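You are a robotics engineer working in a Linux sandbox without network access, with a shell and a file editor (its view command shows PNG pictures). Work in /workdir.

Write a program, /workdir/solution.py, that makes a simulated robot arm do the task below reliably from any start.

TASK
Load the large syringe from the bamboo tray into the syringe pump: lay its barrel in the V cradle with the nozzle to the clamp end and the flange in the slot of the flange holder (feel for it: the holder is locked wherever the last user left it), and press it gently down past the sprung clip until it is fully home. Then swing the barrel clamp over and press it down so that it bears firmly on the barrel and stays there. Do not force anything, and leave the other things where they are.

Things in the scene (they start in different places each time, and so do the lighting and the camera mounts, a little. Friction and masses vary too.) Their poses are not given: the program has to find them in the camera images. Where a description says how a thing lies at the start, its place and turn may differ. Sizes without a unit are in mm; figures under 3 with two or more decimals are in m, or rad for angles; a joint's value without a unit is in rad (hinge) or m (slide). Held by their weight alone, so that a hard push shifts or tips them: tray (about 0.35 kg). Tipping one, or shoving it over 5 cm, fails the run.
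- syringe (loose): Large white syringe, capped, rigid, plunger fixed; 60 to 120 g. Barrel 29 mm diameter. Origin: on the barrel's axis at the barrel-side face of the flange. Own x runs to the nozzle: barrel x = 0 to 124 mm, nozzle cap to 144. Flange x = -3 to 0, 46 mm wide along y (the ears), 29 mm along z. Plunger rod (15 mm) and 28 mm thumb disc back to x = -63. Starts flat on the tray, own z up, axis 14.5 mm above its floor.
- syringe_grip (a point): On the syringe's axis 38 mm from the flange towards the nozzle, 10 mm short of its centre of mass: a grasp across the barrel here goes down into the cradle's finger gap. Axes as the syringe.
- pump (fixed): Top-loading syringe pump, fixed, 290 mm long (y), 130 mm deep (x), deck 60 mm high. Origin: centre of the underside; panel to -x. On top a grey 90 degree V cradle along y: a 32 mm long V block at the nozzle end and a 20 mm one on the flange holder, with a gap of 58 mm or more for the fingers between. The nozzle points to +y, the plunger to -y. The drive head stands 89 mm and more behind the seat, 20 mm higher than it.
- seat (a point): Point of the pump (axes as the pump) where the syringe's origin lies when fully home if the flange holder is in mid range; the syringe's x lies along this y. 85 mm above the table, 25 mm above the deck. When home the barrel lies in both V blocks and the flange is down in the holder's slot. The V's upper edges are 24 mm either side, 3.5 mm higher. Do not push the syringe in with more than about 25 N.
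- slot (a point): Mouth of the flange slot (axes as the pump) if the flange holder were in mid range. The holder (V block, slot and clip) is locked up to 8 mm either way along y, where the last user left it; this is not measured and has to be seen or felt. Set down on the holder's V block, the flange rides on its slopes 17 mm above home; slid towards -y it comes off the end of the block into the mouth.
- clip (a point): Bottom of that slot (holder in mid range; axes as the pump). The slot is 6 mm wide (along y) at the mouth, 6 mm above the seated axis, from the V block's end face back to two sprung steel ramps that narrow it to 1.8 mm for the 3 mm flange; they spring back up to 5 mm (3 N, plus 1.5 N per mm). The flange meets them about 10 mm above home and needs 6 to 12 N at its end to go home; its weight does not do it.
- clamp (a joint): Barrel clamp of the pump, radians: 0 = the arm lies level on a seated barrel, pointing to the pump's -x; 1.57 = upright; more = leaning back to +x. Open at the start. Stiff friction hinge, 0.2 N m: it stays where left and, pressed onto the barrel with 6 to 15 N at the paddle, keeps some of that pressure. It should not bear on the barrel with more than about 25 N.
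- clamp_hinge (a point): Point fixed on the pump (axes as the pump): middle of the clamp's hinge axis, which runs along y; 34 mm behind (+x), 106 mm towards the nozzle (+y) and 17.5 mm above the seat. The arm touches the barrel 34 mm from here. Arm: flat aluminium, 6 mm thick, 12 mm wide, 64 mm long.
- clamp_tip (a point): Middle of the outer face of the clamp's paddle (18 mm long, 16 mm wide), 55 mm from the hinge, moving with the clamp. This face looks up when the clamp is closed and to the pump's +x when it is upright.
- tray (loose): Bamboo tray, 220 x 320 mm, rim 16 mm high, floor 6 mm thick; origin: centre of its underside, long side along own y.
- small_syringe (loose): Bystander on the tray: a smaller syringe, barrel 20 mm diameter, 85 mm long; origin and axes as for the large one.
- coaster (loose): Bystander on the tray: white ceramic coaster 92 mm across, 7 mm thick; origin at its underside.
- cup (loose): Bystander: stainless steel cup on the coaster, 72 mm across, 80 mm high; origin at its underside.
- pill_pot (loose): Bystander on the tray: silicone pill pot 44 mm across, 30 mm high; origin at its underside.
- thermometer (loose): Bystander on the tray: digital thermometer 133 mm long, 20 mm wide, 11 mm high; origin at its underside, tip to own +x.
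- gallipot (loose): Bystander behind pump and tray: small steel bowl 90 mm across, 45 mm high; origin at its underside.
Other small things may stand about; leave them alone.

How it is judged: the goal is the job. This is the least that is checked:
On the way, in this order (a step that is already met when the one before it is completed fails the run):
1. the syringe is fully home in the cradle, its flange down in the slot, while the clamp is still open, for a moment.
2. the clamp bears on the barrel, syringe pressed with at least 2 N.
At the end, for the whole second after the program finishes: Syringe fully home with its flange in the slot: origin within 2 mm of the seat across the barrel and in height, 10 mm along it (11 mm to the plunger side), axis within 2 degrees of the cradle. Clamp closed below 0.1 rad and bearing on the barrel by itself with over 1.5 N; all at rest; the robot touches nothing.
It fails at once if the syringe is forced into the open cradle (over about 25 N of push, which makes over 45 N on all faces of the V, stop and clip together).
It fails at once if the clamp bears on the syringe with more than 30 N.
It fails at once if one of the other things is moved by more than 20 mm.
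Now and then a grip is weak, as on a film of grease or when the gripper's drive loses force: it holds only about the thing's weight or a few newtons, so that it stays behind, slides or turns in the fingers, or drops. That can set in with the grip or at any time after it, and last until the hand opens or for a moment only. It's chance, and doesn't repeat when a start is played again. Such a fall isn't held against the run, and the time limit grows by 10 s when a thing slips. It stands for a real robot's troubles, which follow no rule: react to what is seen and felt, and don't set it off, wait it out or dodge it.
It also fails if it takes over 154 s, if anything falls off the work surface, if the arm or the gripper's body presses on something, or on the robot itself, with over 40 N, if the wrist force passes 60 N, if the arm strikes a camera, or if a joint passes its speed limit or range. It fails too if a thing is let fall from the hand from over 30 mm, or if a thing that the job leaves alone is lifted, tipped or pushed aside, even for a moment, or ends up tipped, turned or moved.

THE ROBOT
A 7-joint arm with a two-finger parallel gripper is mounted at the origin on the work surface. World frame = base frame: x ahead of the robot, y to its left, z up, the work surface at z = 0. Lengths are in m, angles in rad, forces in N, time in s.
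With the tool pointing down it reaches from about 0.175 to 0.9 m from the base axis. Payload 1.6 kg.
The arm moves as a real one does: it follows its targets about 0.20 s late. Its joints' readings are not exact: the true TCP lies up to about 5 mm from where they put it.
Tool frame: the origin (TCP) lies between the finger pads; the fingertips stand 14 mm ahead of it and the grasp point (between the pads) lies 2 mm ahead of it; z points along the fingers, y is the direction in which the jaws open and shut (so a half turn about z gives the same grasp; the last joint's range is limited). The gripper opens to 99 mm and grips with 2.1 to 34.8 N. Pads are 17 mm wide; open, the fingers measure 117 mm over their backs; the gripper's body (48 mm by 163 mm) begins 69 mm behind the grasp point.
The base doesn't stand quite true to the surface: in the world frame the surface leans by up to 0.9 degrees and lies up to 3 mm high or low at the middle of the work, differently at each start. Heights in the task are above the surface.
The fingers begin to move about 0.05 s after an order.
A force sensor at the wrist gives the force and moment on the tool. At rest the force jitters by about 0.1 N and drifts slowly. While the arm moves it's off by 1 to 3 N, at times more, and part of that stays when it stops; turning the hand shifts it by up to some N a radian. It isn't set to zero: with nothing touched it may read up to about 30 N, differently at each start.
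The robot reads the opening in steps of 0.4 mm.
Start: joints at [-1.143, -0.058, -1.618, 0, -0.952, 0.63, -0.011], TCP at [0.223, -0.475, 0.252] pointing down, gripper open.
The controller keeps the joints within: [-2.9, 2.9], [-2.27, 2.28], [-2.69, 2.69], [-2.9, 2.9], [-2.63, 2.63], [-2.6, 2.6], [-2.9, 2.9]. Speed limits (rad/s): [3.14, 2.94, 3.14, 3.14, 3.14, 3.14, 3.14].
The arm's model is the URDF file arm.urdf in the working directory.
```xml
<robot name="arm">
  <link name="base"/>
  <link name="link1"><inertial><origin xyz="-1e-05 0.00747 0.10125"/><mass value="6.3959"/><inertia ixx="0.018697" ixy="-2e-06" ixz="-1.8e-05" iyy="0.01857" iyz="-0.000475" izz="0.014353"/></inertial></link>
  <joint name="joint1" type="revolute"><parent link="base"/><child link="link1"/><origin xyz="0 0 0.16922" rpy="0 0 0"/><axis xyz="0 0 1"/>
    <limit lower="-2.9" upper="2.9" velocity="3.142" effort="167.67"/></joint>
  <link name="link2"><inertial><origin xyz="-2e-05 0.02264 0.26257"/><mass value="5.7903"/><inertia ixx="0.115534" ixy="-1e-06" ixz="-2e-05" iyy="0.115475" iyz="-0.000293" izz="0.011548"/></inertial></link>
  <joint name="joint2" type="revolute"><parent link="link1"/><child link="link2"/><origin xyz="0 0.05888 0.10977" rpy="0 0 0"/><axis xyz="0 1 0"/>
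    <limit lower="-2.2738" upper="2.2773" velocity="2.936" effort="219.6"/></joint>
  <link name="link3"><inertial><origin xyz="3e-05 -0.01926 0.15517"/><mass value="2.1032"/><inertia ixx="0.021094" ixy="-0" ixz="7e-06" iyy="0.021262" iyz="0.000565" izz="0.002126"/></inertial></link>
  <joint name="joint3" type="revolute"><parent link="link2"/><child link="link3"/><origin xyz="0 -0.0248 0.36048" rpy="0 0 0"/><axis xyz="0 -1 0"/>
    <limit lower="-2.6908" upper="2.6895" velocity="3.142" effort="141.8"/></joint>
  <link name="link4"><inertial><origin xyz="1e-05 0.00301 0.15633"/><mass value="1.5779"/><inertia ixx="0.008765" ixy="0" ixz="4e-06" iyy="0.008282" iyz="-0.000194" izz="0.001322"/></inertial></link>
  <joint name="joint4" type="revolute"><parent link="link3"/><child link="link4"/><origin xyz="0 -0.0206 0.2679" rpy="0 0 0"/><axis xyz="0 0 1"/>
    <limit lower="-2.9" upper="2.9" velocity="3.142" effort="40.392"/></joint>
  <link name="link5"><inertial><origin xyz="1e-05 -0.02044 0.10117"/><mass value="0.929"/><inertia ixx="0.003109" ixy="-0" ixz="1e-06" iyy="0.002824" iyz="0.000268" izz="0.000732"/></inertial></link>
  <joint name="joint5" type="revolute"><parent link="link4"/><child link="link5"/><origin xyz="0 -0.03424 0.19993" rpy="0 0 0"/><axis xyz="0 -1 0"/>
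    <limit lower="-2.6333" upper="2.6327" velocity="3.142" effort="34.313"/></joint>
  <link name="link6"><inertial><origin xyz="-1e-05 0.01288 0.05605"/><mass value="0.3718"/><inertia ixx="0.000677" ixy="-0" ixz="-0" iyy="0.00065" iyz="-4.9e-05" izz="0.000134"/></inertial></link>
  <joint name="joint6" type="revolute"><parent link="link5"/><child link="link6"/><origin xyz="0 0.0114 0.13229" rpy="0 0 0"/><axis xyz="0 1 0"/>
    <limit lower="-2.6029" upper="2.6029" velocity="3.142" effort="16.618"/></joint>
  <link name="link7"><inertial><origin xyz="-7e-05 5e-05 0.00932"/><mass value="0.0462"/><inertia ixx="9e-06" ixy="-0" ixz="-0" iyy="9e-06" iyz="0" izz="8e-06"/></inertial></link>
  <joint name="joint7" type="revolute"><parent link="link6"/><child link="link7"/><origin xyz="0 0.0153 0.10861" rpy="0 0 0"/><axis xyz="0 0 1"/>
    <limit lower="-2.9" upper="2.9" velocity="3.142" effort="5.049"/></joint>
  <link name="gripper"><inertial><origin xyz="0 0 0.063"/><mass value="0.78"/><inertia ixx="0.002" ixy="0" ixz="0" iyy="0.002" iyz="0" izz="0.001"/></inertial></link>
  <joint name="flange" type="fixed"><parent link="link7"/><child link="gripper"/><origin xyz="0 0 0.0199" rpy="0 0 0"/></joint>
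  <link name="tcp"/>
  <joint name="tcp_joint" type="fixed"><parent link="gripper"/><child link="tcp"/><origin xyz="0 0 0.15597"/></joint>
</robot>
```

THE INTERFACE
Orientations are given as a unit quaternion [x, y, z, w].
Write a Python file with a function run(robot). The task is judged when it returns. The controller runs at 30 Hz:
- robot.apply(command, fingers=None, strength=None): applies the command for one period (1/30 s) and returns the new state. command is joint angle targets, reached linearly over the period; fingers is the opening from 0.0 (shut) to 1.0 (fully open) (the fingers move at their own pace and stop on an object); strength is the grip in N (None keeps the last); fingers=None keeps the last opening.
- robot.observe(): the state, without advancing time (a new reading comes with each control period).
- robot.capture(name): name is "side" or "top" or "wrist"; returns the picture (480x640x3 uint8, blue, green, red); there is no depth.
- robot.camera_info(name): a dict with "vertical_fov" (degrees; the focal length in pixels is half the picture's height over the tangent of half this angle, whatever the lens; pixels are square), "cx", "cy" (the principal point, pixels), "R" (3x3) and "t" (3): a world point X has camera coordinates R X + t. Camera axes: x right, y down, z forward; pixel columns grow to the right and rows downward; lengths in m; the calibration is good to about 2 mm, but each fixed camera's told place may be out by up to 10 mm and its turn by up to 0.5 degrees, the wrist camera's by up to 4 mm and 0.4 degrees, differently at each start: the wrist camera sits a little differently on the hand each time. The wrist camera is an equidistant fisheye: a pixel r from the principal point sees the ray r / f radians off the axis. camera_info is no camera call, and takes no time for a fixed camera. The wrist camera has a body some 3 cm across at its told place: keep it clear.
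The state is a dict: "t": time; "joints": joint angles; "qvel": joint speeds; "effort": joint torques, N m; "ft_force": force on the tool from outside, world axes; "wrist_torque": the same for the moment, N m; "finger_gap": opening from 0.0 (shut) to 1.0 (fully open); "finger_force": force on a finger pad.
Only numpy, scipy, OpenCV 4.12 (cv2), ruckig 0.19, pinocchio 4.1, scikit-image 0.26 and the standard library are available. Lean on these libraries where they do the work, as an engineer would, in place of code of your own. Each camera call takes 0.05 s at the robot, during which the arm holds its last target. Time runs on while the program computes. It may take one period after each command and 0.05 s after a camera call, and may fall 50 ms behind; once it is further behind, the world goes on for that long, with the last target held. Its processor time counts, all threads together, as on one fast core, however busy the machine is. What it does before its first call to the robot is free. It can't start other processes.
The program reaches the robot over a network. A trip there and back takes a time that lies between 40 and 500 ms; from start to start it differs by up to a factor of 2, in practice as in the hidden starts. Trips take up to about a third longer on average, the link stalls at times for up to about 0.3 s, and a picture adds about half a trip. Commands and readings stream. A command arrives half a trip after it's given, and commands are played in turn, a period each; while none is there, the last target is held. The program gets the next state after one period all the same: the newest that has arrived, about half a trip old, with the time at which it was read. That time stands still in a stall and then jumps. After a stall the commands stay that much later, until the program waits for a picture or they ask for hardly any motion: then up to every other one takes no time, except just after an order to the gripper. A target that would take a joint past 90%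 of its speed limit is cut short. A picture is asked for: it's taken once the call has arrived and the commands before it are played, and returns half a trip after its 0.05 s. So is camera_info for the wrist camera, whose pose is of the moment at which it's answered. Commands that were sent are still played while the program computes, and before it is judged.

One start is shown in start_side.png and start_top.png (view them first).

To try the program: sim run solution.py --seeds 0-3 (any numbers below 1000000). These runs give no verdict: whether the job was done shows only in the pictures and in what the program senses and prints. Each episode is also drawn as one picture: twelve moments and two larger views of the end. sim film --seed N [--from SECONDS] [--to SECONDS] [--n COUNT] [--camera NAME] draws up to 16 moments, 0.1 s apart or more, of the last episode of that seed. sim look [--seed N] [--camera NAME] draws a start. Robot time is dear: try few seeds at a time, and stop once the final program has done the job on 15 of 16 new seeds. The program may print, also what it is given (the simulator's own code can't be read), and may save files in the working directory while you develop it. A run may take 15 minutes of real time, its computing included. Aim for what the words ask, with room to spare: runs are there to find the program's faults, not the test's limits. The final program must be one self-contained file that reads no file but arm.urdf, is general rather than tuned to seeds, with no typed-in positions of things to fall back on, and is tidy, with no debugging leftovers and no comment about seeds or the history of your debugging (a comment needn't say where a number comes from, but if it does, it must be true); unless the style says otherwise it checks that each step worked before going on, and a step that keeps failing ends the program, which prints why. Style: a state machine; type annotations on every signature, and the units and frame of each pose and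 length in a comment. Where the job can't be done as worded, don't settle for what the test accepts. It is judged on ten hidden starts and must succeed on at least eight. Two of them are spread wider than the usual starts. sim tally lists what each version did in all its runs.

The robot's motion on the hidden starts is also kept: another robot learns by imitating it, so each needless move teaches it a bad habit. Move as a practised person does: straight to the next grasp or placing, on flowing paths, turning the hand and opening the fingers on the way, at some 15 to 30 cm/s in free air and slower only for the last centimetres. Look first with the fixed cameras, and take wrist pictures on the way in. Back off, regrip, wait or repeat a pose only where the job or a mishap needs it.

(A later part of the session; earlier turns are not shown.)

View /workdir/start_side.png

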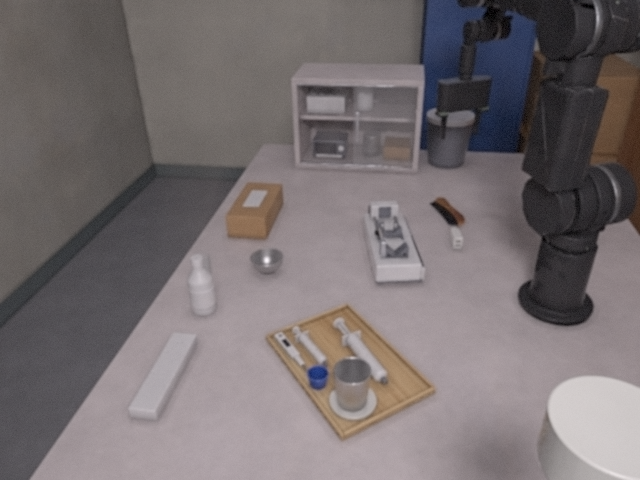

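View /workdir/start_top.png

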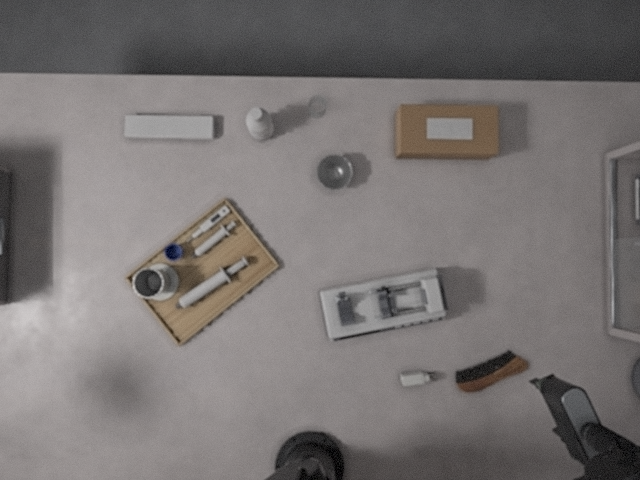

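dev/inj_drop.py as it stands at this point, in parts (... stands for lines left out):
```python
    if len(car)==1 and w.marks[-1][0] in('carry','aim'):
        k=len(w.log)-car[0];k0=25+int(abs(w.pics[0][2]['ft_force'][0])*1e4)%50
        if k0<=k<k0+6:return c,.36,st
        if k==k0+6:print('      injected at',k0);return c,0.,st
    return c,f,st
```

```bash
cd /workdir; python - <<'E'
import sys,re;sys.path.insert(0,'dev')
from ed import F
f=F('dev/part1.py')
f.between("PD=dict(","def ring(",'''def pump_outline(eye_mm: Array) -> Outline:
    """The pump's clearest edges in the pump frame. The part that travels is the flange holder."""
    wide, vee = 31.5, 23.9  # half widths of the V blocks and of their V

    def nozzle_end(y: float, side: int) -> list[tuple[float, float, float]]:
        return [(side * wide, y, 2.9), (side * vee, y, 2.9), (side * 2, y, -19.9)]

    nozzle_block = (
        Outline.of(STEP, 2, [(31, 86, -27.1), (-31, 86, -27.1)], nozzle_end(117.7, -1),
                   nozzle_end(117.7, 1)[:0:-1], [(-wide, 86, 2.9), (-wide, 118, 2.9)])
        + Outline.of(EITHER, 2, nozzle_end(86, -1), [(wide, 86, -24), *nozzle_end(86, 1)],
                     *[[(x, 86, 2.9), (x, 118, 2.9)] for x in (-vee, vee)]))
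    pusher_plate = Outline.of(
        STEP, 2, [(-18.3, -89.5, -21.7), (18.3, -89.5, -21.7), (18.3, -89.5, 20.2)],
        [(18.3, -91.4, 20.2), (-18.3, -91.4, 20.2), (-18.3, -91.4, -21.7)])
    screen = Outline.of(STEP, 5, [(-61.6, 110, -30.6), (-61.6, 30, -30.6)])
    rod_sides = []
    for x in (-30.3, 30.3):
        axis = np.array([(x, -35, -17.2), (x, -88, -17.2)])
        across = np.cross(eye_mm - axis[0], (0, 1, 0))
        rod_sides += [axis + side * 4 * across / norm(across) for side in (-1, 1)]

    profile = [(-wide, 2.7), (-vee, 2.7), (-9.5, -11.4), (9.5, -11.4), (vee, 2.7), (wide, 2.7)]
    knob = [(36.4 + 6.2 * np.cos(a), 3.7 + 6.2 * np.sin(a), -9.4) for a in np.linspace(1.3, -1.3, 7)]
    posts = [[(side * x, y, 8.5) for x, y in ((13.2, -14.8), (13.2, -10.3), (26.3, -10.3),
                                              (26.3, -14.8))] for side in (-1, 1)]
    holder = (
        Outline.of(STEP, 2, *[[(x, y, z) for x, z in profile] for y in (0, 19.7)], knob,
                   [(wide, 20, 2.7), (wide, 9, 2.7)], motion=(0, 1, 0))
        + Outline.of(EITHER, 2, *[[(x, 1, z), (x, 20, z)] for x, z in profile[:-1]], *posts,
                     motion=(0, 1, 0)))
    return nozzle_block + pusher_plate + screen + Outline.of(EITHER, 5, *rod_sides) + holder


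''')
f.between("SD=dict(","def box_edges","")
f.between("def syringe_outline","def clamp_outline",'''def syringe_outline(eye_mm: Array) -> Outline:
    """The syringe's edges and scale rings in its own frame."""
    radius = 14.6
    facing = np.arctan2(eye_mm[1], eye_mm[2])
    grazing = np.arccos(min(1, radius / np.hypot(eye_mm[1], eye_mm[2])))
    barrel = np.stack([ring(x, radius, facing, grazing)[[0, -1]] for x in (8, 118)], axis=1)
    nearest_rib = round(facing / (np.pi / 2)) * np.pi / 2  # the rod's section is a cross
    rod = np.stack([ring(x, 7.55, nearest_rib, 1.47)[[0, -1]] for x in (-10, -56)], axis=1)
    flange = Outline.of(EITHER, 2, *box_edges((-3, -0.45, -23.1, 23.1, -14.5, 14.5), eye_mm))
    barrel_and_rod = [(1, 124, -14, 14, -14, 14), (-60, -4, -8, 8, -8, 8)]
    flange = flange.where(~behind(flange.points, eye_mm * MM, [(np.eye(4), barrel_and_rod)]))
    thumb_disc = Outline.of(EITHER, 2, *[ring(x, 14, facing, 1.2) for x in (-63.7, -60.2)])
    scale = Outline.of(LINE, 3, *[ring(22.2 + 10.1 * k, 15.2, facing, 1.0) for k in range(9)])
    return Outline.of(EITHER, 3, *barrel, *rod) + flange + thumb_disc + scale


def loaded_outline(eye_mm: Array, slide_mm: float) -> Outline:
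    """The pump with the syringe at home, in the pump frame, the holder `slide_mm` along y.

    The part that travels is the syringe: its flange rises while its nozzle end stays in the V.
    """
    home = shift_mm(y=slide_mm) @ SEATED
    pump = pump_outline(eye_mm)
    pump = replace(pump, points=pump.points + slide_mm * MM * pump.motion, motion=0 * pump.motion)
    pump = pump.where(~behind(pump.points, eye_mm * MM, [(home, SYRINGE_BOXES)]))
    syringe = syringe_outline(transform(inv(home), eye_mm * MM) / MM)
    syringe = syringe.where(syringe.points[:, 2] > -3 * MM)  # the cradle hides the rest
    points, pivot = transform(home, syringe.points), np.array([0, 118, -10]) * MM
    lift = np.cross([-1 / (pivot[1] - slide_mm * MM), 0, 0], points - pivot)
    return pump + Outline(points, syringe.along @ home[:3, :3].T, syringe.kind, lift)


''')
f.rep('def find_change(picture: Array, backdrop: Array, painted: Array) -> Optional[tuple[Array, Array]]:','def find_change(picture: Array, backdrop: Array,\n                painted: Array) -> Optional[tuple[Array, Array]]:')
f.rep("def changed(pose: Array, change: Array) -> Array:\n",'''def best_of(fits: Iterable[Fit]) -> Fit:
    """The best of the fits, trying no further once one is beyond doubt."""
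    best = Fit(np.eye(4), 0.0, -1.0)
    for fit in fits:
        best = max(best, fit, key=lambda candidate: candidate.quality)
        if best.quality >= SURE_FIT:
            break
    return best


def changed(pose: Array, change: Array) -> Array:
    """A world pose (m) after the shift and turn in a fit's unknowns."""
''')
f.rep("X, Y, Z, RX, RY, RZ, TRAVEL = range(7)\n","X, Y, Z, RX, RY, RZ, TRAVEL = range(7)\n# Qualities of a fit: the least that is believed, one not worth a wider search, one beyond doubt.\nGOOD_FIT, CLEAN_FIT, SURE_FIT = 0.5, 0.72, 0.86\n")
f.rep('''def span(reach''','''def tilts(pose: Array) -> Array:
    """Roll, pitch and yaw of a pose in its parent frame, rad."""
    return Rotation.from_matrix(pose[:3, :3]).as_euler("xyz")


def with_tilts(pose: Array, roll: float, pitch: float) -> Array:
    """The pose at the same place and heading with another roll and pitch, rad."""
    turn = Rotation.from_euler("xyz", (roll, pitch, yaw_of(pose)))
    return make_pose(pose[:3, 3], turn.as_rotvec())


def at_height(pose: Array, height: float) -> Array:
    """The same world pose at world z = height, m."""
    return make_pose((0, 0, height - pose[2, 3])) @ pose


def span(reach''')
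f.rep('def sample(image: Array, pixels: Array) -> Array:\n','def sample(image: Array, pixels: Array) -> Array:\n    """The image interpolated at a grid of pixels."""\n')
E
cat > dev/part2.py <<'E'
# ---------------------------------------------------------------------------- the arm

FULL_OPENING = 0.099     # m
TURN_LEVER = 0.13        # m of path that one radian of hand turn counts as
WRIST_DEAD_ANGLE = 0.28  # rad either side of "tool x points away from the base": out of range
SENSOR_LEVER = 0.16      # m from the force sensor down to the fingertips
STIFFNESS = 7000.0       # N/m, on the high side of the arm's vertical stiffness at the TCP
GIVE = 0.15e-3           # m/s per N at which the arm gives way sideways in the cradle
TOOL_DOWN = np.diag([1.0, -1.0, -1.0, 1.0])  # turns a z-up frame into a tool frame pointing down


def pose_to_way(pose: Array) -> Array:
    """A world tool pose as x, y, z (m) and roll, pitch, yaw (rad), yaw within the wrist's range."""
    roll, pitch, yaw = tilts(pose @ TOOL_DOWN)
    bearing = np.arctan2(pose[1, 3], pose[0, 3])
    turn = np.clip((yaw - bearing) % (2 * np.pi), WRIST_DEAD_ANGLE, 2 * np.pi - WRIST_DEAD_ANGLE)
    return np.array([*pose[:3, 3], roll, pitch, bearing + turn])


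def way_to_pose(way: Array) -> Array:
    """The world tool pose (m) that `pose_to_way` describes."""
    return make_pose(way[:3], Rotation.from_euler("xyz", way[3:]).as_rotvec()) @ TOOL_DOWN


def timed_distances(length: float, speed: float, end_speed: float) -> list[float]:
    """Distance (m) covered after each period of a jerk-limited move that starts at rest."""
    request, profile = ruckig.InputParameter(1), ruckig.Trajectory(1)
    request.target_position, request.target_velocity = [length], [end_speed]
    request.max_velocity, request.max_acceleration, request.max_jerk = [speed], [0.6], [3.0]
    ruckig.Ruckig(1).calculate(request, profile)
    times = np.linspace(0, profile.duration, int(profile.duration / PERIOD) + 2)
    return [profile.at_time(t)[0][0] for t in times[1:]]


def never() -> bool:
    return False


class Arm:
    """Cartesian motion and filtered sensing on top of the robot's joint interface."""

    def __init__(self, robot: Any) -> None:
        self.model = pin.buildModelFromUrdf("arm.urdf")
        self.data = self.model.createData()
        self.tcp = self.model.getFrameId("tcp")
        self.robot = robot
        self.state = robot.observe()
        self.joints = np.array(self.state["joints"])  # last targets, rad
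        self.target = self.forward(self.joints)       # last commanded tool pose, world, m
        self.alarm_pose = self.target                 # tool pose at the last alarm, world, m
        self.wrenches = deque([self.read_wrench()], maxlen=6)
        self.wrench_zero = self.read_wrench()

    def forward(self, joints: Array) -> Array:
        """World tool pose (m) at these joint angles."""
        pin.framesForwardKinematics(self.model, self.data, np.asarray(joints))
        return self.data.oMf[self.tcp].homogeneous.copy()

    def read_wrench(self) -> Array:
        return np.r_[self.state["ft_force"], self.state["wrist_torque"]]

    def tare(self) -> None:
        self.wrench_zero = np.mean(self.wrenches, axis=0)

    @property
    def pose(self) -> Array:
        """Measured tool pose, world, m."""
        return self.forward(self.state["joints"])

    @property
    def gap(self) -> float:
        """Measured opening, m."""
        return self.state["finger_gap"] * FULL_OPENING

    @property
    def wrench(self) -> Array:
        """Force (N) and moment (N m) on the tool since the last tare, world axes."""
        return np.mean(list(self.wrenches)[-3:], axis=0) - self.wrench_zero

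    @property
    def force(self) -> Array:
        return self.wrench[:3]

    @property
    def side_force(self) -> float:
        """Size of a level force at the fingertips (N), from the moment, which is less noisy."""
        return float(norm(self.wrench[3:5])) / SENSOR_LEVER

    def step(self, pose: Array, opening: Optional[float] = None,
             strength: Optional[float] = None) -> None:
        """One period towards a world tool pose, with an opening in m and a grip in N."""
        for _ in range(8):
            now = self.forward(self.joints)
            error = np.r_[pose[:3, 3] - now[:3, 3], pin.log3(pose[:3, :3] @ now[:3, :3].T)]
            if norm(error) < 1e-6:
                break
            jacobian = pin.computeFrameJacobian(self.model, self.data, self.joints, self.tcp,
                                                pin.LOCAL_WORLD_ALIGNED)
            change = jacobian.T @ np.linalg.solve(jacobian @ jacobian.T + 1e-5 * np.eye(6), error)
            self.joints = np.clip(self.joints + change, self.model.lowerPositionLimit + 0.015,
                                  self.model.upperPositionLimit - 0.015)
        self.target = pose
        fingers = None if opening is None else opening / FULL_OPENING
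        self.state = self.robot.apply(self.joints, fingers, strength)
        self.wrenches.append(self.read_wrench())

    def hold(self, seconds: float, opening: Optional[float] = None,
             strength: Optional[float] = None, until: Callable[[], bool] = never) -> bool:
        """Stay put for so long at most; True as soon as `until` holds."""
        for _ in range(round(seconds / PERIOD)):
            self.step(self.target, opening, strength)
            if until():
                return True
        return False

    def glide(self, poses: Sequence[Array], speed: float, end_speed: float = 0.0,
              opening: Optional[float] = None, opening_after: float = 0.0,
              alarm: Callable[[], bool] = never) -> bool:
        """Flow to the last world tool pose, rounding off the corners that the others make.

        Speeds are in m/s. The fingers go to `opening` (m) after `opening_after` m of the path.
        If the alarm goes off, the arm brakes along the path and the result is False.
        """
        ways = np.array([pose_to_way(pose) for pose in (self.target, *poses)])
        degree = min(2, len(ways) - 1)
        knots = np.r_[[0] * degree, np.linspace(0, 1, len(ways) - degree + 1), [1] * degree]
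        curve, places = BSpline(knots, ways, degree), np.linspace(0, 1, 200)
        steps = np.diff(curve(places), axis=0) * np.repeat([1, TURN_LEVER], 3)
        lengths = np.r_[0, np.cumsum(norm(steps, axis=1))]

        def go(distance: float) -> None:
            self.step(way_to_pose(curve(np.interp(distance, lengths, places))),
                      opening if distance >= opening_after else None)

        previous = 0.0
        for distance in timed_distances(max(lengths[-1], 1e-4), speed, end_speed):
            go(distance)
            if alarm():
                self.alarm_pose = self.pose
                for further in np.cumsum(np.linspace(0.9, 0.1, 7)) * (distance - previous):
                    go(distance + further)
                return False
            previous = distance
        return True

    def press(self, force: float, lowest: float, cradle: Optional[Array] = None) -> bool:
        """Sink until the tool bears on something with `force` N; False if it first gets down to
        world z = lowest (m). Given the pump's axes in the world as `cradle`, it gives way across
        the V and, so as not to jam the flange on the V block, towards the pump's -y.

        The target leads the last measured height by no more than the arm's springiness turns
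        into that force, so late readings cannot make it overshoot. The lead grows slowly only
        while the arm stands still short of the force.
        """
        lead, heights = force / STIFFNESS, deque(maxlen=8)
        for _ in range(round(15 / PERIOD)):
            if self.force[2] >= 0.9 * force:
                return True
            heights.append(self.pose[2, 3])
            if len(heights) == heights.maxlen and heights[0] - heights[-1] < 0.1 * MM:
                if self.target[2, 3] <= lowest + 1e-6:
                    return False
                lead += 0.7 * MM * PERIOD
            sink = max(heights[-1] - lead, lowest) - self.target[2, 3]
            move = np.array([0, 0, np.clip(sink, -6 * MM * PERIOD, 0)])
            if cradle is not None and self.force[2] > 2:
                push = np.clip(self.force @ cradle, (-8, -8, 0), (8, 0, 0))
                move[:2] = (cradle @ push)[:2] * GIVE * PERIOD
            self.step(make_pose(move) @ self.target)
        return False

    def picture(self, name: str) -> Array:
        image = self.robot.capture(name)
        self.state = self.robot.observe()
        return image


# ---------------------------------------------------------------------------- the job

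SEAT_HEIGHT = 0.085             # m above the table
TRAY_AXIS_HEIGHT = 0.0205       # m above the table: the axis of the syringe lying on the tray
CRUISE_HEIGHT = 0.125           # m of the TCP above the seat: what it holds clears the open clamp
BARREL_RADIUS_MM = 14.5
EAR_MM = 23.0                   # from the syringe's axis to the end of a flange ear
GRIP_MM = 46.0                  # from the flange along the barrel, next to the centre of mass
GRIP_DROP_MM = 4.5              # the barrel's axis lies this far along tool z from the TCP
FINGERTIP_MM = 14.0             # along tool z from the TCP
FINGER_BACK_MM = 7.0            # along tool y from the TCP to the back of a shut finger's tip
FINGER_GAP_MM = (38.0, 72.0)    # range of pump y in which the fingers fit between the V blocks
HINGE_MM = (34.0, 106.0, 17.5)  # the clamp's hinge in the pump frame
BEHIND_CLAMP_MM = 90.0          # pump x of shut fingers that clear the clamp leaning back
PADDLE_MM = (56.0, 3.3)         # where the clamp is pushed: along its arm, and out from its middle
# Places of the syringe's origin, from home along the pump's z ...
RIDE_MM = 17.0                  # the flange rides on the holder's V block
ABOVE_MOUTH_MM = 27.0           # the flange just clears the holder's highest part
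HOME_MM = 1.6                   # no higher than this counts as home
# ... and from home, as the wrist camera sees it, along the pump's y.
MOUTH_MM = -0.8                 # the flange is amid the slot's mouth
CLIP_MM = 0.2                   # the flange is in the clip, next to the V block's end face

FREE_SPEED, NEAR_SPEED, SWING_SPEED, SLOT_SPEED = 0.28, 0.18, 0.09, 0.010  # m/s
APPROACH_OPENING, RELEASE_OPENING = 0.052, 0.044                           # m
GRIP_FORCE, SEAT_FORCE, PUSH_FORCE, CLAMP_FORCE = 25.0, 14.0, 16.0, 11.0   # N
MAX_LEAN = 0.35     # rad of the syringe's pitch or roll that the hand makes up for
MAX_VISITS = 5      # per state
TIME_LIMIT = 145.0  # s


class State(Enum):
    SURVEY = auto()     # find syringe and pump from above, calibrate the wrist camera
    REACH = auto()      # hover over the syringe and measure it
    GRASP = auto()
    CARRY = auto()      # bring it beside the cradle
    AIM = auto()        # measure the slot, and the syringe in the fingers
    INSERT = auto()     # lower the flange into the slot and press it home
    INSPECT = auto()    # let go, move behind the clamp and look at the result
    CLAMP = auto()      # swing the clamp over and press it down
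    VERIFY = auto()
    DONE = auto()
    FEEL = auto()       # after a miss: find the slot by touch
    PUSH_HOME = auto()  # after a slip: press the syringe home with the fingertips
    LAY_DOWN = auto()   # held askew: put it flat on the tray again
    SEARCH = auto()     # after a drop: find it again


class JobFailed(Exception):
    """The job cannot go on; the message says why."""


@dataclass(frozen=True)
class View:
    picture: Array
    camera: Camera
    tool: Array  # world tool pose when it was taken, m
    blockers: list[Blocker]


class Job:
    """The state machine: each state is a method that returns the next state."""

    top: Camera
    wrist: Camera      # its pose here is in the tool frame
    backdrop: Array    # top picture at the start, with the syringe painted out
    painted: Array     # mask of the pixels painted
    pump: Array        # world pose of the pump frame, m
    syringe: Array     # world pose of the syringe where it was last seen lying, m
    first_seen: Array  # world pose of the syringe on the tray at the start, m
    held: Array        # pose of the syringe in the tool frame, m

    def __init__(self, robot: Any) -> None:
        self.arm = Arm(robot)
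        self.top_error = np.zeros(3)  # world shift (m) from the top camera's places to the arm's
        self.slide_mm = 0.0           # the flange holder's offset along the pump's y
        self.lift_mm = 0.0            # the flange's height above home when last seen
        self.pump_measured = False    # by the wrist camera
        self.disturbed = False        # the syringe may no longer lie as it did at the start
        self.slot_missed = False
        self.felt_home = False
        self.clamp_pressed = False

    def run(self) -> None:
        state, visits = State.SURVEY, Counter()
        while state is not State.DONE:
            visits[state] += 1
            if visits[state] > MAX_VISITS:
                raise JobFailed(f"{state.name} was tried {MAX_VISITS} times without success")
            if self.arm.state["t"] > TIME_LIMIT:
                raise JobFailed(f"out of time before {state.name}")
            state = getattr(self, state.name.lower())()

    def report(self, message: str) -> None:
        print(f"{self.arm.state['t']:5.1f} s  {message}")

    # ---- poses

    def hand_at(self, syringe: Array, grip_mm: float) -> Array:
        """World tool pose that grasps a syringe with this world pose so far from its flange."""
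        pitch = np.clip(tilts(syringe)[1], -MAX_LEAN, MAX_LEAN)
        return (with_tilts(syringe @ shift_mm(grip_mm), 0, pitch)
                @ shift_mm(z=GRIP_DROP_MM) @ TOOL_DOWN)

    def carrying(self, x: float, y: float, z: float) -> Array:
        """World tool pose that holds the syringe this far from home (pump axes, mm)."""
        return self.pump @ shift_mm(x, self.slide_mm + y, z) @ SEATED @ inv(self.held)

    def carried_mm(self) -> Array:
        """Measured offset of the held syringe from home (pump axes, mm)."""
        return (inv(self.pump) @ self.arm.pose @ self.held)[:3, 3] / MM - (0, self.slide_mm, 0)

    def fingertips_at(self, x: float, y: float, z: float) -> Array:
        """World tool pose with the fingertips at this place (pump frame, mm), jaws along x."""
        return self.pump @ shift_mm(x, y, z + FINGERTIP_MM) @ SEATED @ TOOL_DOWN

    def beside_cradle(self) -> Array:
        """World tool pose from which the camera sees the whole cradle past the held syringe."""
        return self.fingertips_at(-58, 60, 62)

    def on_paddle(self, angle: float) -> Array:
        """World tool pose whose leading fingertip edge touches the paddle at this angle (rad)."""
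        along, out = PADDLE_MM
        return self.fingertips_at(
            HINGE_MM[0] - along * np.cos(angle) + out * np.sin(angle) + FINGER_BACK_MM,
            HINGE_MM[1], HINGE_MM[2] + along * np.sin(angle) + out * np.cos(angle))

    def over_pump(self, pose: Array, margin_mm: float) -> bool:
        """Whether the middle of a syringe with this world pose is above the pump's footprint."""
        x, y, _ = transform(inv(self.pump) @ pose, [GRIP_MM * MM, 0, 0]) / MM
        return abs(x) < 65 + margin_mm and abs(y) < 145 + margin_mm

    # ---- the grip

    def lost(self) -> bool:
        """Whether the fingers have closed past the barrel's width."""
        return self.arm.gap < (2 * BARREL_RADIUS_MM - 5) * MM

    def firm(self) -> bool:
        return self.arm.state["finger_force"] > 0.8 * GRIP_FORCE

    def released(self) -> bool:
        return self.arm.gap > RELEASE_OPENING - 8 * MM

    def square(self) -> bool:
        """Whether the syringe lies level enough in the fingers to be loaded."""
        return max(np.abs(tilts(TOOL_DOWN @ self.held)[:2])) < MAX_LEAN

    # ---- looking

    def look(self, settle: float) -> View:
        """A wrist picture, after letting the arm come to rest for `settle` s."""
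        self.arm.hold(settle)
        picture, tool = self.arm.picture("wrist"), self.arm.pose
        return View(picture, replace(self.wrist, pose=tool @ self.wrist.pose), tool,
                    [(tool, hand_boxes(self.arm.gap))])

    def calibrate_wrist(self) -> None:
        """Find where the wrist camera really sits on the hand, from the open fingers."""
        arm = self.arm
        told = Camera.from_info(arm.robot.camera_info("wrist"), fisheye=True)
        fingers = fit_shape(grey(arm.picture("wrist")), told, arm.pose, open_fingers_outline, [],
                            {X: span(6 * MM, MM), Y: span(6 * MM, MM), Z: span(8 * MM, 2 * MM)},
                            (0.003, 0.003, 0.003, 0.003, 0.003, 0.003, 1), tries=2)
        if fingers.quality < GOOD_FIT:
            self.report("cannot make out the fingers: using the wrist camera's told place")
        tool = fingers.pose if fingers.quality >= GOOD_FIT else arm.pose
        self.wrist = replace(told, pose=inv(tool) @ told.pose)

    def measure_lying(self, view: View) -> Fit:
        """Fit the syringe near where it is thought to lie; once disturbed, at any roll."""
        fit = partial(fit_shape, whiteness(view.picture, 0.3), view.camera,
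                      shape=syringe_outline, blockers=view.blockers)
        if not self.disturbed:
            reach = span(27.5 * MM, 2.5 * MM)
            grid = {X: reach, Y: reach, Z: span(12 * MM, 6 * MM), RZ: np.radians(span(4, 2))}
            return fit(self.syringe, grid=grid, spread=(0.02, 0.02, 0.006, 0.012, 0.012, 0.1, 1))
        reach, pitch = span(14 * MM, 2 * MM), tilts(self.syringe)[1]
        grid = {X: reach, Y: reach, Z: span(6 * MM, 6 * MM), RX: np.radians(span(10, 10)),
                RY: np.radians(span(4, 4)), RZ: np.radians(span(6, 2))}
        return best_of(fit(with_tilts(self.syringe, roll, pitch), grid=grid,
                           spread=(0.02, 0.02, 0.01, 0.2, 0.1, 0.1, 1), tries=2)
                       for roll in np.radians([0, 20, -20, 40, -40, 65, -65, 90]))

    def measure_held(self, view: View) -> bool:
        """Update the syringe's pose in the fingers, which it may have slid or turned in."""
        image = grey(view.picture)
        grip = transform(inv(self.held), [0, 0, GRIP_DROP_MM * MM])  # syringe frame, m
        grid = {X: span(14 * MM, MM), Z: span(12 * MM, 2 * MM), RY: np.radians(span(6, 3))}

        def fit(roll: float, pitch: float, roll_spread: float) -> Fit:
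            turn = make_pose(grip, (0, pitch, 0)) @ make_pose(-grip, (roll, 0, 0))
            return fit_shape(image, view.camera, view.tool @ self.held @ turn, syringe_outline,
                             view.blockers, grid, (0.01, 0.001, 0.008, roll_spread, 0.1, 0.01, 1))

        best = fit(0, 0, 0.015)
        if best.quality < CLEAN_FIT:
            best = best_of(fit(roll, pitch, 0.15)
                           for pitch in np.radians([0, 12, -12, 24, -24, 36, -36])
                           for roll in np.radians([0, 14, -14]))
        if best.quality >= GOOD_FIT:
            self.held = inv(view.tool) @ best.pose
        return best.quality >= GOOD_FIT

    def measure_pump(self, view: View) -> bool:
        """Update the pump's pose and the holder's offset, looking past the held syringe."""
        reach = span(6 * MM, 2 * MM) if self.pump_measured else span(22.5 * MM, 2.5 * MM)
        grid = {X: reach, Y: reach, Z: span(6 * MM, 6 * MM), RZ: np.radians(span(4, 2)),
                TRAVEL: span(8 * MM, 2 * MM)}
        fit = fit_shape(grey(view.picture), view.camera, self.pump, pump_outline,
                        [*view.blockers, (view.tool @ self.held, SYRINGE_BOXES)], grid,
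                        (0.02, 0.02, 0.006, 0.01, 0.01, 0.1, 0.01), tries=4)
        if fit.quality >= GOOD_FIT:
            self.pump, self.slide_mm, self.pump_measured = fit.pose, fit.travel / MM, True
        return fit.quality >= GOOD_FIT

    def measure_loaded(self, view: View) -> bool:
        """Update the pump's pose and the flange's lift; False if the syringe is not in the V."""
        reach = span(3 * MM, MM)
        grid = {X: reach, Y: reach, Z: span(2 * MM, 2 * MM), TRAVEL: np.arange(-2, 26, 2) * MM}
        fit = fit_shape(grey(view.picture), view.camera, self.pump,
                        partial(loaded_outline, slide_mm=self.slide_mm), view.blockers, grid,
                        (0.002, 0.002, 0.001, 0.003, 0.003, 0.003, 0.02))
        if fit.quality >= GOOD_FIT:
            self.pump, self.lift_mm = fit.pose, fit.travel / MM
        return fit.quality >= GOOD_FIT

    def measure_clamp(self, view: View) -> float:
        """The clamp's angle (rad), or infinity if it is not seen near the barrel."""
        hinge = self.pump @ shift_mm(*HINGE_MM)
        fit = fit_shape(grey(view.picture), view.camera, hinge, clamp_outline, view.blockers,
                        {RY: np.arange(-0.06, 0.3, 0.02)},
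                        (0.0007, 0.0007, 0.0007, 0.005, 0.2, 0.005, 1), tries=2)
        return tilts(inv(hinge) @ fit.pose)[1] if fit.quality >= 0.7 * GOOD_FIT else np.inf

    # ---- moves that several states share

    def travel(self, goal: Array) -> None:
        """Take the empty hand over everything to a world tool pose, opening it on the way."""
        start = self.arm.target
        cruise = max(start[2, 3], goal[2, 3])
        if norm(goal[:2, 3] - start[:2, 3]) > 0.06 or norm(goal[:3, 0] - start[:3, 0]) > 0.5:
            cruise = max(cruise, self.pump[2, 3] + CRUISE_HEIGHT)
        corners = [at_height(end, cruise) for end in (start, goal) if end[2, 3] < cruise - 0.02]
        self.arm.glide([*corners, goal], FREE_SPEED, opening=APPROACH_OPENING)

    def transport(self, landing: Sequence[Array]) -> Optional[State]:
        """Lift the syringe clear and carry it over to come down through these world tool poses.
        If it is lost on the way, the result is the state that recovers it."""
        start, cruise = self.arm.target, self.pump[2, 3] + CRUISE_HEIGHT
        straight_up = [shift_mm(z=45) @ start] if start[2, 3] < cruise - 0.08 else []
        path = [*straight_up, at_height(start, cruise), at_height(landing[0], cruise), *landing]
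        if self.arm.glide(path, FREE_SPEED, alarm=self.lost):
            return None
        if norm(self.arm.alarm_pose[:3, 3] - start[:3, 3]) < 0.05:
            self.report("the syringe stayed behind")
            return State.REACH
        return self.after_loss()

    def after_loss(self) -> State:
        self.report("the syringe slipped out of the fingers")
        return State.SEARCH

    def back_to_aim(self, reason: str) -> State:
        self.report(reason)
        self.arm.glide([shift_mm(z=50) @ self.arm.target, self.beside_cradle()], NEAR_SPEED)
        return State.AIM

    # ---- the states of the plain job

    def survey(self) -> State:
        self.top = Camera.from_info(self.arm.robot.camera_info("top"), fisheye=False)
        picture = self.arm.picture("top")
        self.syringe, syringe_score = find_plan(whiteness(picture, 0.7), self.top, SYRINGE_PLAN,
                                                TRAY_AXIS_HEIGHT, np.pi)
        # The pump's panel faces the robot; most of what its plan shows lies just below the seat.
        pump, pump_score = find_plan(grey(picture), self.top, PUMP_PLAN, SEAT_HEIGHT - 7 * MM,
                                     np.pi / 2)
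        if syringe_score < 0.55 or pump_score < 0.4:
            raise JobFailed("the top camera does not show both the syringe and the pump")
        self.pump = at_height(pump, SEAT_HEIGHT)
        with_shadow = np.array([(-95, -40, 0), (160, -35, 0), (160, 35, 0), (-95, 40, 0)]) * MM
        corners = self.top.project(transform(self.syringe, with_shadow)).astype(np.int32)
        self.painted = cv2.fillConvexPoly(np.zeros(picture.shape[:2], np.uint8), corners, 1)
        self.backdrop = cv2.inpaint(picture, self.painted, 3, cv2.INPAINT_TELEA)
        self.first_seen = self.syringe
        self.calibrate_wrist()
        return State.REACH

    def reach(self) -> State:
        self.travel(self.hand_at(self.syringe, GRIP_MM) @ shift_mm(z=-95))
        seen = self.measure_lying(self.look(0.2))
        if seen.quality < GOOD_FIT:
            self.report("the syringe is not where it was expected")
            return State.SEARCH
        if not self.disturbed:
            self.top_error[:2] = seen.pose[:2, 3] - self.syringe[:2, 3]
            self.pump = make_pose(self.top_error) @ self.pump
            self.first_seen = seen.pose
        self.syringe = seen.pose
        return State.GRASP

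    def grasp(self) -> State:
        arm, grip_mm = self.arm, GRIP_MM
        on_pump = inv(self.pump) @ self.syringe
        if self.over_pump(self.syringe, 0) and on_pump[1, 0] > 0.9:
            # Along the cradle: the fingers must go down between the V blocks.
            flange_mm = on_pump[1, 3] / MM
            grip_mm = np.clip(np.clip(flange_mm + GRIP_MM, *FINGER_GAP_MM) - flange_mm, 20, 90)
        grasp = self.hand_at(self.syringe, grip_mm)
        self.held = inv(grasp) @ self.syringe
        approach = [grasp @ shift_mm(z=-60), grasp @ shift_mm(z=-30)]
        moved = inv(self.first_seen) @ self.syringe
        if norm(moved[:3, 3]) < 15 * MM and norm(tilts(moved)[1:]) < 0.15:
            arm.glide([*approach, grasp], NEAR_SPEED)
            arm.hold(0.2)
        else:  # it may lie against something: feel the last of the way down
            arm.tare()
            arm.glide([*approach, shift_mm(z=12) @ grasp], NEAR_SPEED)
            arm.press(20.0, grasp[2, 3])
        self.disturbed = True
        if not arm.hold(1.5, 0.0, GRIP_FORCE, until=self.firm) and not self.lost():
            self.report("the grip is weak: gripping again")
            arm.hold(1.5, RELEASE_OPENING, until=self.released)
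            arm.hold(1.5, 0.0, GRIP_FORCE, until=self.firm)
        if abs(arm.gap / MM - 2 * BARREL_RADIUS_MM) > 5:
            self.report(f"the fingers closed to {arm.gap / MM:.0f} mm, not on the barrel")
            arm.hold(0.4, APPROACH_OPENING)
            return State.REACH
        return State.CARRY if self.square() else State.LAY_DOWN

    def carry(self) -> State:
        return self.transport([self.beside_cradle()]) or State.AIM

    def aim(self) -> State:
        view = self.look(0.3)
        if self.lost():
            return self.after_loss()
        if not self.measure_held(view):
            self.report("cannot make out the syringe in the fingers")
        elif not self.square():
            self.report("the syringe has turned in the fingers")
            return State.LAY_DOWN
        elif not self.measure_pump(view):
            self.report("cannot make out the cradle")
        else:
            return State.FEEL if self.slot_missed else State.INSERT
        self.arm.glide([self.arm.target @ shift_mm(-6, -6, -10)], NEAR_SPEED)  # another viewpoint
        return State.AIM

    def insert(self) -> State:
        arm = self.arm
        y, z = MOUTH_MM, min(ABOVE_MOUTH_MM, self.carried_mm()[2])
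        over = [self.carrying(0, y, 55)] if z == ABOVE_MOUTH_MM else []
        if not arm.glide([*over, self.carrying(0, y, z)], NEAR_SPEED, SLOT_SPEED, alarm=self.lost):
            return self.after_loss()
        # Down the slot at a steady pace, to a floor safely short of home. The clip's ramps push
        # the flange along the pump: if that comes early, home is higher than it seemed. A push
        # straight up in the mouth is the holder itself.
        floor = 3.0
        while z > floor:
            z -= SLOT_SPEED / MM * PERIOD
            y = np.interp(z, (8, 13), (CLIP_MM, MOUTH_MM))
            arm.step(self.carrying(0, y, z))
            height, (_, along, up) = self.carried_mm()[2], arm.force @ self.pump[:3, :3]
            if self.lost():
                return self.after_loss()
            if height > ABOVE_MOUTH_MM - 2:
                arm.tare()
            elif height > RIDE_MM - 5 and up > 3.5 and abs(along) < 0.4 * up:
                self.slot_missed = True
                return self.back_to_aim(f"the flange met the holder {height:.0f} mm above home")
            elif up > 9:
                break
            elif arm.side_force > 2:
                floor = max(floor, height - 13)
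            if not self.firm():  # it slides in a weak grip, so its height is in doubt
                floor = max(floor, 6.0)
        pressed = self.firm() and arm.press(SEAT_FORCE, self.carrying(0, y, -4)[2, 3],
                                            cradle=self.pump[:3, :3])
        height = self.carried_mm()[2]
        self.felt_home = pressed and abs(height) < 2.5
        self.report(f"pressed with {arm.force[2]:.0f} N, {height:+.1f} mm from where home was seen")
        return State.INSPECT

    def inspect(self) -> State:
        arm = self.arm
        if not self.lost() and not arm.hold(3.0, RELEASE_OPENING, until=self.released):
            raise JobFailed("the fingers do not open")
        x, y, _ = transform(inv(self.pump), arm.target[:3, 3]) / MM
        arm.glide([self.fingertips_at(x, y, 62), self.fingertips_at(BEHIND_CLAMP_MM, min(y, 55), 62),
                   self.fingertips_at(BEHIND_CLAMP_MM, HINGE_MM[1], 60)], NEAR_SPEED,
                  opening=0.0, opening_after=0.075)
        view = self.look(0.25)
        arm.tare()
        if not self.measure_loaded(view) or self.lift_mm > RIDE_MM - 2:
            self.report("the flange is not in the slot")
            return State.SEARCH
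        if self.lift_mm > (HOME_MM if self.felt_home else HOME_MM / 2):
            self.report(f"the flange is in the slot, but {self.lift_mm:.1f} mm above home")
            return State.PUSH_HOME
        self.report(f"the syringe is home, its flange seen {self.lift_mm:+.1f} mm high")
        return State.CLAMP

    def clamp(self) -> State:
        arm, level = self.arm, self.on_paddle(0)[2, 3]
        arm.glide([self.on_paddle(angle) for angle in np.linspace(1.6, 0.025, 9)], SWING_SPEED)
        pressed = arm.press(CLAMP_FORCE, level - 7 * MM)
        height = (arm.pose[2, 3] - level) / MM
        self.clamp_pressed = pressed and abs(height) < 4.5
        self.report(f"clamp pressed with {arm.force[2]:.0f} N, {height:+.1f} mm from level")
        arm.glide([shift_mm(z=40) @ arm.target, self.fingertips_at(30, HINGE_MM[1], 95)], NEAR_SPEED)
        return State.VERIFY

    def verify(self) -> State:
        view = self.look(0.25)
        if not self.measure_loaded(view) or self.lift_mm > 2 * HOME_MM:
            raise JobFailed("the syringe does not look home under the clamp")
        angle = self.measure_clamp(view)
        if self.clamp_pressed and angle < 0.1:
            self.report(f"done: flange {self.lift_mm:+.1f} mm from home, clamp at {angle:.2f} rad")
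            return State.DONE
        self.report("the clamp is not closed on the barrel")
        self.arm.glide([self.fingertips_at(BEHIND_CLAMP_MM, HINGE_MM[1], z) for z in (95, 60)],
                       NEAR_SPEED)
        return State.CLAMP

    # ---- the states that recover from mishaps

    def feel(self) -> State:
        """Set the flange on the holder's V block and slide it back until it comes off the end."""
        arm, y = self.arm, 6.0
        arm.glide([self.carrying(0, y, 55), self.carrying(0, y, RIDE_MM + 3)], NEAR_SPEED)
        arm.hold(1.0)
        arm.tare()
        if not arm.press(3.5, self.carrying(0, y, RIDE_MM - 5)[2, 3]):
            return self.after_loss() if self.lost() else self.back_to_aim("no V block was felt")
        bearing = arm.target
        for travel in np.arange(0, 14 * MM, 3 * MM * PERIOD):
            arm.step(make_pose(-travel * self.pump[:3, 1]) @ bearing)
            if arm.force[2] < 1.2:
                self.slide_mm += self.carried_mm()[1] - CLIP_MM
                self.report(f"felt the slot {self.slide_mm:+.1f} mm from mid range")
                return State.INSERT
        return self.back_to_aim("the flange did not come off the V block")

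    def push_home(self) -> State:
        """Press on the barrel next to the flange with the shut fingers."""
        arm, y = self.arm, self.slide_mm + 14
        arm.glide([self.fingertips_at(BEHIND_CLAMP_MM, 45, 62), self.fingertips_at(0, y, 62),
                   self.fingertips_at(0, y, BARREL_RADIUS_MM + self.lift_mm + 1.5)], NEAR_SPEED)
        self.felt_home = arm.press(PUSH_FORCE, self.fingertips_at(0, y, BARREL_RADIUS_MM - 7)[2, 3])
        arm.hold(0.3)
        return State.INSPECT

    def lay_down(self) -> State:
        """Put a syringe that is held askew back on the tray, where it rolls onto its flat side."""
        roll = tilts(TOOL_DOWN @ self.held)[0]
        lean = np.clip(roll, -MAX_LEAN, MAX_LEAN)  # how far the hand rolls it back, rad
        if abs(roll) > 1.2:  # ears up: lean far enough to tip it, towards the robot's side
            lean = -np.copysign(2 * MAX_LEAN, self.first_seen[:3, 1] @ self.first_seen[:3, 3])
        left = roll - lean
        # How far the lower ear and the lower fingertip reach below the axis.
        ear_mm = EAR_MM * abs(np.sin(left)) + BARREL_RADIUS_MM * abs(np.cos(left))
        finger_mm = 36 * abs(np.sin(lean)) + 11 * np.cos(lean)
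        goal = (shift_mm(z=max(ear_mm, finger_mm) - BARREL_RADIUS_MM + 3) @ self.first_seen
                @ make_pose(rotvec=(left, 0, 0)) @ inv(self.held))
        recovery = self.transport([shift_mm(z=90) @ goal, goal])
        if recovery is not None:
            return recovery
        self.arm.hold(0.2)
        self.arm.hold(1.5, APPROACH_OPENING, until=self.released)
        self.syringe = self.first_seen
        return State.REACH

    def search(self) -> State:
        """Swing out of the top camera's way, see what is new in its picture, and look closer."""
        arm = self.arm
        bearing = np.arctan2(arm.target[1, 3], arm.target[0, 3])
        turn = np.clip(bearing + np.copysign(0.8, bearing), -1.3, 1.3) - bearing
        aside = make_pose(rotvec=(0, 0, turn)) @ with_tilts(arm.target, 0, 0) @ TOOL_DOWN
        aside[:2, 3] *= 0.33 / norm(aside[:2, 3])
        arm.glide([at_height(arm.target, 0.25), at_height(aside, 0.25)], FREE_SPEED,
                  opening=APPROACH_OPENING, opening_after=0.05)
        arm.hold(0.2)
        ends = find_change(arm.picture("top"), self.backdrop, self.painted)
        if ends is None:
            raise JobFailed("the syringe is not to be seen from above")

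        def lying(rise: float, pitch: float, flipped: bool) -> Array:
            """World pose along the change seen, its middle `rise` m above the table."""
            height = self.first_seen[2, 3] - TRAY_AXIS_HEIGHT + rise
            tail, head = (self.top.point_at(end, height) + self.top_error for end in ends)
            along = (head - tail) * np.copysign(1, (head - tail) @ self.pump[:3, 1])
            yaw = np.arctan2(along[1], along[0]) + np.pi * flipped
            return with_tilts(make_pose((head + tail) / 2, (0, 0, yaw)), 0, pitch) @ shift_mm(-40)

        # It lies flat, leans on something, or is on the pump. A wide wrist view tells which.
        ways = [(0.017, 0.0), (0.05, 0.35), (0.05, -0.35)]  # rise (m) and pitch (rad)
        if self.over_pump(lying(SEAT_HEIGHT, 0, False), 15):
            ways += [(0.08, 0.0), (0.105, 0.0), (0.095, 0.3), (0.095, -0.3)]
        self.travel(shift_mm(z=140) @ self.hand_at(lying(ways[-1][0], 0, False), 75))
        view = self.look(0.2)
        image = whiteness(view.picture, 0.3)
        grid = {X: span(48 * MM, 3 * MM), Y: span(27 * MM, 3 * MM), Z: span(8 * MM, 8 * MM),
                RY: np.radians(span(7, 7)), RZ: np.radians(span(9, 3))}
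        seen = best_of(fit_shape(image, view.camera, lying(rise, pitch, flipped), syringe_outline,
                                 view.blockers, grid, (0.04, 0.02, 0.015, 0.2, 0.2, 0.2, 1))
                       for flipped in (False, True) for rise, pitch in ways)
        self.disturbed = True
        if seen.quality < 0.8 * GOOD_FIT:
            self.report("cannot make out the syringe")
            return State.SEARCH
        self.syringe = seen.pose
        return State.REACH


def run(robot: Any) -> None:
    try:
        Job(robot).run()
    except JobFailed as failure:
        print(f"Stopped: {failure}")
E
cat dev/part1.py dev/part2.py > solution.py; cp solution.py dev/sol.py; awk 'length>100{print FILENAME": "FNR": "length}' solution.py; python dev/t4.py >/dev/null; OMP_NUM_THREADS=1 python - <<'E'
import sys;sys.path.insert(0,'dev')
from cal import *
V=views([7,8,9]);init(V);table(V)
E
cat > dev/inj_aim.py <<'E'

def inject(w,c,f,st):
    a=[i for n,i in w.marks if n=='insert']
    if len(a)==1 and w.marks[-1][0]=='insert':
        k=len(w.log)-a[0];k0=[0,16][int(abs(w.pics[0][2]['ft_force'][0])*1e4)%2]
        if k0<=k<k0+6:return c,.36,st
        if k==k0+6:print('      injected at',k0);return c,0.,st
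    return c,f,st
E
dev/go.sh 13,15;  dev/go.sh 12,14 dev/inj_aim.py | grep -v -E "syringe q 0\.[0-5]"
```

```text
solution.py: 396: 101
solution.py: 482: 101
solution.py: 1118: 101
solution.py: 1139: 101
7 reach syringe [ 0.94 -2.09  1.61] [-0.03 -0.66  0.36] 0.0 q 0.84 t 0.07
7 aim syringe [-0.7   0.47  1.51] [-0.52  0.05  0.07] 0.0 q 0.92 t 0.05
7 aim pump_ou [ 0.95  3.24 -2.19] [ 0.84 -0.25 -0.47] 4.0 q 0.91 t 0.15
7 aim syringe [ 0.32 -0.21  5.99] [-0.49  6.86  0.18] 0.0 q 0.95 t 0.05
7 aim pump_ou [-0.97  1.14  0.82] [ 0.23 -0.02  0.04] 4.2 q 0.90 t 0.09
8 reach syringe [ 7.59  1.04 -0.72] [-0.11  0.3  -0.97] 0.0 q 0.87 t 0.06
8 aim syringe [-0.47  0.58  0.96] [0.32 0.14 0.11] 0.0 q 0.88 t 0.05
8 aim pump_ou [-5.15  0.53 -0.35] [-0.08  0.4   0.69] 4.6 q 0.90 t 0.15
8 aim syringe [0.11 0.09 5.4 ] [ 0.    5.93 -0.23] 0.0 q 0.87 t 0.05
8 aim pump_ou [ 0.4  -0.47  1.67] [ 0.07  0.17 -0.02] 4.6 q 0.93 t 0.09
9 reach syringe [-0.33 12.44 -1.86] [0.11 0.42 0.18] 0.0 q 0.86 t 0.06
9 aim syringe [-0.21  0.47  1.15] [0.22 0.44 0.09] 0.0 q 0.91 t 0.04
9 aim pump_ou [3.4  4.32 3.03] [-0.4   0.22  1.91] -7.3 q 0.75 t 0.13
9 reach syringe [0.25 0.82 0.31] [ 1.3   0.32 -0.09] 0.0 q 0.92 t 0.21
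9 aim syringe [0.16 0.74 1.24] [-0.87  0.03 -0.21] 0.0 q 0.92 t 0.04
9 aim pump_ou [0.12 0.03 0.63] [-0.03  0.22  0.04] -7.2 q 0.77 t 0.09
seed 13: ran (29.42 s, 0.44 s of it while the program computed)
  : {'wrist_N': 15.13, 'joint_speed': 0.35}
          fit survey open_fingers q 0.97 [-0.4 -2.1  1. ] [ 0.1 -0.1  0.1] 0.0 0.04s
          fit reach syringe q 0.82 [-10.5   6.6  -4.2] [ 0.  -1.5 -1.4] 0.0 0.07s
          fit aim syringe q 0.88 [-1.   0.3  5.8] [0.3 1.9 0.2] 0.0 0.04s
          fit aim pump q 0.85 [ 4.8  6.  -0.5] [-0.   0.5 -1. ] -8.3 0.16s
     18.2 s  pressed with 13 N, +0.8 mm from where home was seen
          fit inspect loaded q 0.81 [-1.9  1.7  0.7] [0. 0. 0.] -0.1 0.07s
     21.5 s  the syringe is home, its flange seen -0.1 mm high
     25.7 s  clamp pressed with 10 N, +0.0 mm from level
          fit verify loaded q 0.76 [ 1.4 -1.2  0. ] [-0.1  0.   0.1] 0.2 0.05s
          fit verify clamp q 0.80 [ 0.8 -0.3 -0.3] [ 0.   2.7 -0.1] 0.0 0.02s
     27.8 s  done: flange +0.2 mm from home, clamp at 0.05 rad
          states survey reach grasp carry aim insert inspect clamp verify
seed 15: ran (29.66 s, 0.5 s of it while the program computed)
  : {'wrist_N': 18.13, 'joint_speed': 0.59}
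          fit survey open_fingers q 0.81 [-1.   3.7  0.7] [-0.   0.1 -0. ] 0.0 0.04s
          fit reach syringe q 0.97 [-0.6  2.5 -6.9] [ 0.1  0.2 -1.1] 0.0 0.08s
          fit aim syringe q 0.90 [-0.1  0.6  1.2] [-0.   0.1 -0.1] 0.0 0.04s
          fit aim pump q 0.85 [-3.6  0.1 -1. ] [0.7 0.1 0.2] -8.7 0.15s
     18.4 s  pressed with 13 N, +0.3 mm from where home was seen
          fit inspect loaded q 0.73 [-1.6  1.5 -0.7] [ 0.1 -0.1 -0. ] -0.0 0.06s
     21.6 s  the syringe is home, its flange seen -0.0 mm high
     25.9 s  clamp pressed with 10 N, +0.1 mm from level
          fit verify loaded q 0.72 [ 1.2 -0.9  0.1] [-0.  -0.1  0. ] 0.4 0.06s
          fit verify clamp q 0.86 [ 0.6 -0.2 -0.2] [ 0.   2.7 -0.1] 0.0 0.02s
     28.0 s  done: flange +0.4 mm from home, clamp at 0.05 rad
          states survey reach grasp carry aim insert inspect clamp verify
seed 13 drawn, picture: /workdir/pics/film_38_13.png
seed 15 drawn, picture: /workdir/pics/film_38_15.png
2 run
seed 12: ran (60.18 s, 2.42 s of it while the program computed)
  : {'wrist_N': 29.33, 'joint_speed': 0.31}
          fit survey open_fingers q 0.82 [-1.6  0.3  0.9] [-0.1  0.1  0. ] 0.0 0.04s
          fit reach syringe q 0.92 [-7.4  6.3 -3.5] [ 0.1  0.4 -0. ] 0.0 0.08s
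          fit aim syringe q 0.87 [-0.4  0.6  1.3] [-0.2  0.3 -0.1] 0.0 0.04s
          fit aim pump q 0.84 [5.3 8.7 2.5] [-0.2 -0.6 -0.4] -7.2 0.15s
          injected at 16
     14.0 s  the syringe slipped out of the fingers
          fit search syringe q 0.69 [ 24.6 -14.8  16.2] [-5.6  2.2  6.5] 0.0 0.15s
          fit search syringe q 0.71 [ 21.2 -16.7  -8.7] [-4.5  2.4  6.5] 0.0 0.15s
          fit search syringe q 0.74 [ 23.  -15.8  -3.7] [  8.7 -13.5   7.4] 0.0 0.13s
          fit search syringe q 0.70 [ 23.7 -16.    6.5] [-2.5 19.5  7. ] 0.0 0.12s
          fit reach syringe q 0.66 [-0.5  0.9  0.1] [-13.6  -0.3   0. ] 0.0 0.14s
          fit reach syringe q 0.82 [-0.5  0.9  0.6] [17.6  0.7 -0.1] 0.0 0.15s
          fit reach syringe q 0.67 [-0.5  0.6 -1. ] [-9.7 -1.8 -0.4] 0.0 0.16s
          fit reach syringe q 0.90 [-0.5  0.8  0.3] [ 2.1  0.7 -0. ] 0.0 0.14s
          fit reach syringe q 0.92 [0.6 2.4 2.3] [ 0.3 -0.1  0.2] 0.0 0.15s
          fit aim syringe q 0.88 [-0.6  0.6 -1.2] [-0.7  0.3  0. ] 0.0 0.05s
          fit aim pump q 0.86 [-0.2 -0.3  0.2] [ 0.  -0.2  0. ] -7.0 0.10s
     48.8 s  pressed with 13 N, +0.2 mm from where home was seen
          fit inspect loaded q 0.82 [-1.6  2.1 -0.1] [-0.   0.  -0.1] -0.1 0.07s
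     52.1 s  the syringe is home, its flange seen -0.1 mm high
     56.4 s  clamp pressed with 10 N, -0.2 mm from level
          fit verify loaded q 0.74 [ 1.5 -1.2  0.3] [-0.  -0.1  0. ] 0.4 0.07s
          fit verify clamp q 0.82 [ 0.9 -0.1 -0.3] [ 0.   3.2 -0.1] 0.0 0.02s
     58.5 s  done: flange +0.4 mm from home, clamp at 0.06 rad
          states survey reach grasp carry aim insert search reach grasp lay_down reach grasp carry aim insert inspect clamp verify
seed 14: ran (58.48 s, 2.54 s of it while the program computed)
  : {'wrist_N': 33.6, 'joint_speed': 0.28}
          fit survey open_fingers q 0.81 [ 1.4 -1.   2.7] [-0.1  0.   0. ] 0.0 0.04s
          fit reach syringe q 0.91 [-9.4  1.  -3.7] [0.2 0.4 0. ] 0.0 0.09s
          fit aim syringe q 0.83 [-0.1  0.5  1.5] [-0.6  0.4 -0.1] 0.0 0.04s
          fit aim pump q 0.85 [-0.9  5.7  0.6] [-0.4 -0.5  1.2] 4.0 0.18s
          injected at 16
     14.0 s  the syringe slipped out of the fingers
          fit search syringe q 0.68 [29.5 -7.8 13.3] [-5.6  2.7  4.5] 0.0 0.15s
          fit search syringe q 0.62 [ 26.9  -6.1 -13.2] [-8.7 -0.2  4.2] 0.0 0.14s
          fit search syringe q 0.68 [28.3 -6.9 -3.9] [ -3.1 -13.    4. ] 0.0 0.14s
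          fit search syringe q 0.73 [28.1 -6.9  3.2] [-6.1 20.8  5.6] 0.0 0.12s
          fit reach syringe q 0.63 [-0.2  0.8 -1.7] [-16.8  -4.4  -0.8] 0.0 0.18s
          fit reach syringe q 0.89 [-0.3  0.7  0.3] [18.6  0.2  0.2] 0.0 0.18s
          fit reach syringe q 0.91 [-0.2  1.8  2.4] [ 3.  -0.   0.5] 0.0 0.16s
          fit aim syringe q 0.86 [ 0.   0.5 -1. ] [-1.4  0.1 -0. ] 0.0 0.03s
          fit aim pump q 0.83 [ 0.  -0.2  0.1] [0.  0.2 0. ] 4.1 0.10s
     47.3 s  pressed with 13 N, +0.2 mm from where home was seen
          fit inspect loaded q 0.78 [-1.6  1.8 -0.6] [ 0.  -0.  -0.1] -0.5 0.07s
     50.6 s  the syringe is home, its flange seen -0.5 mm high
     54.7 s  clamp pressed with 10 N, -0.0 mm from level
          fit verify loaded q 0.67 [ 1.6 -1.4 -0.1] [ 0.  -0.1  0.1] 1.0 0.07s
          fit verify clamp q 0.88 [ 0.8  0.4 -0.1] [-0.   3.1 -0.1] 0.0 0.02s
     56.8 s  done: flange +1.0 mm from home, clamp at 0.05 rad
          states survey reach grasp carry aim insert search reach grasp lay_down reach grasp carry aim insert inspect clamp verify
seed 12 drawn, picture: /workdir/pics/film_40_12.png
seed 14 drawn, picture: /workdir/pics/film_40_14.png
2 run
```

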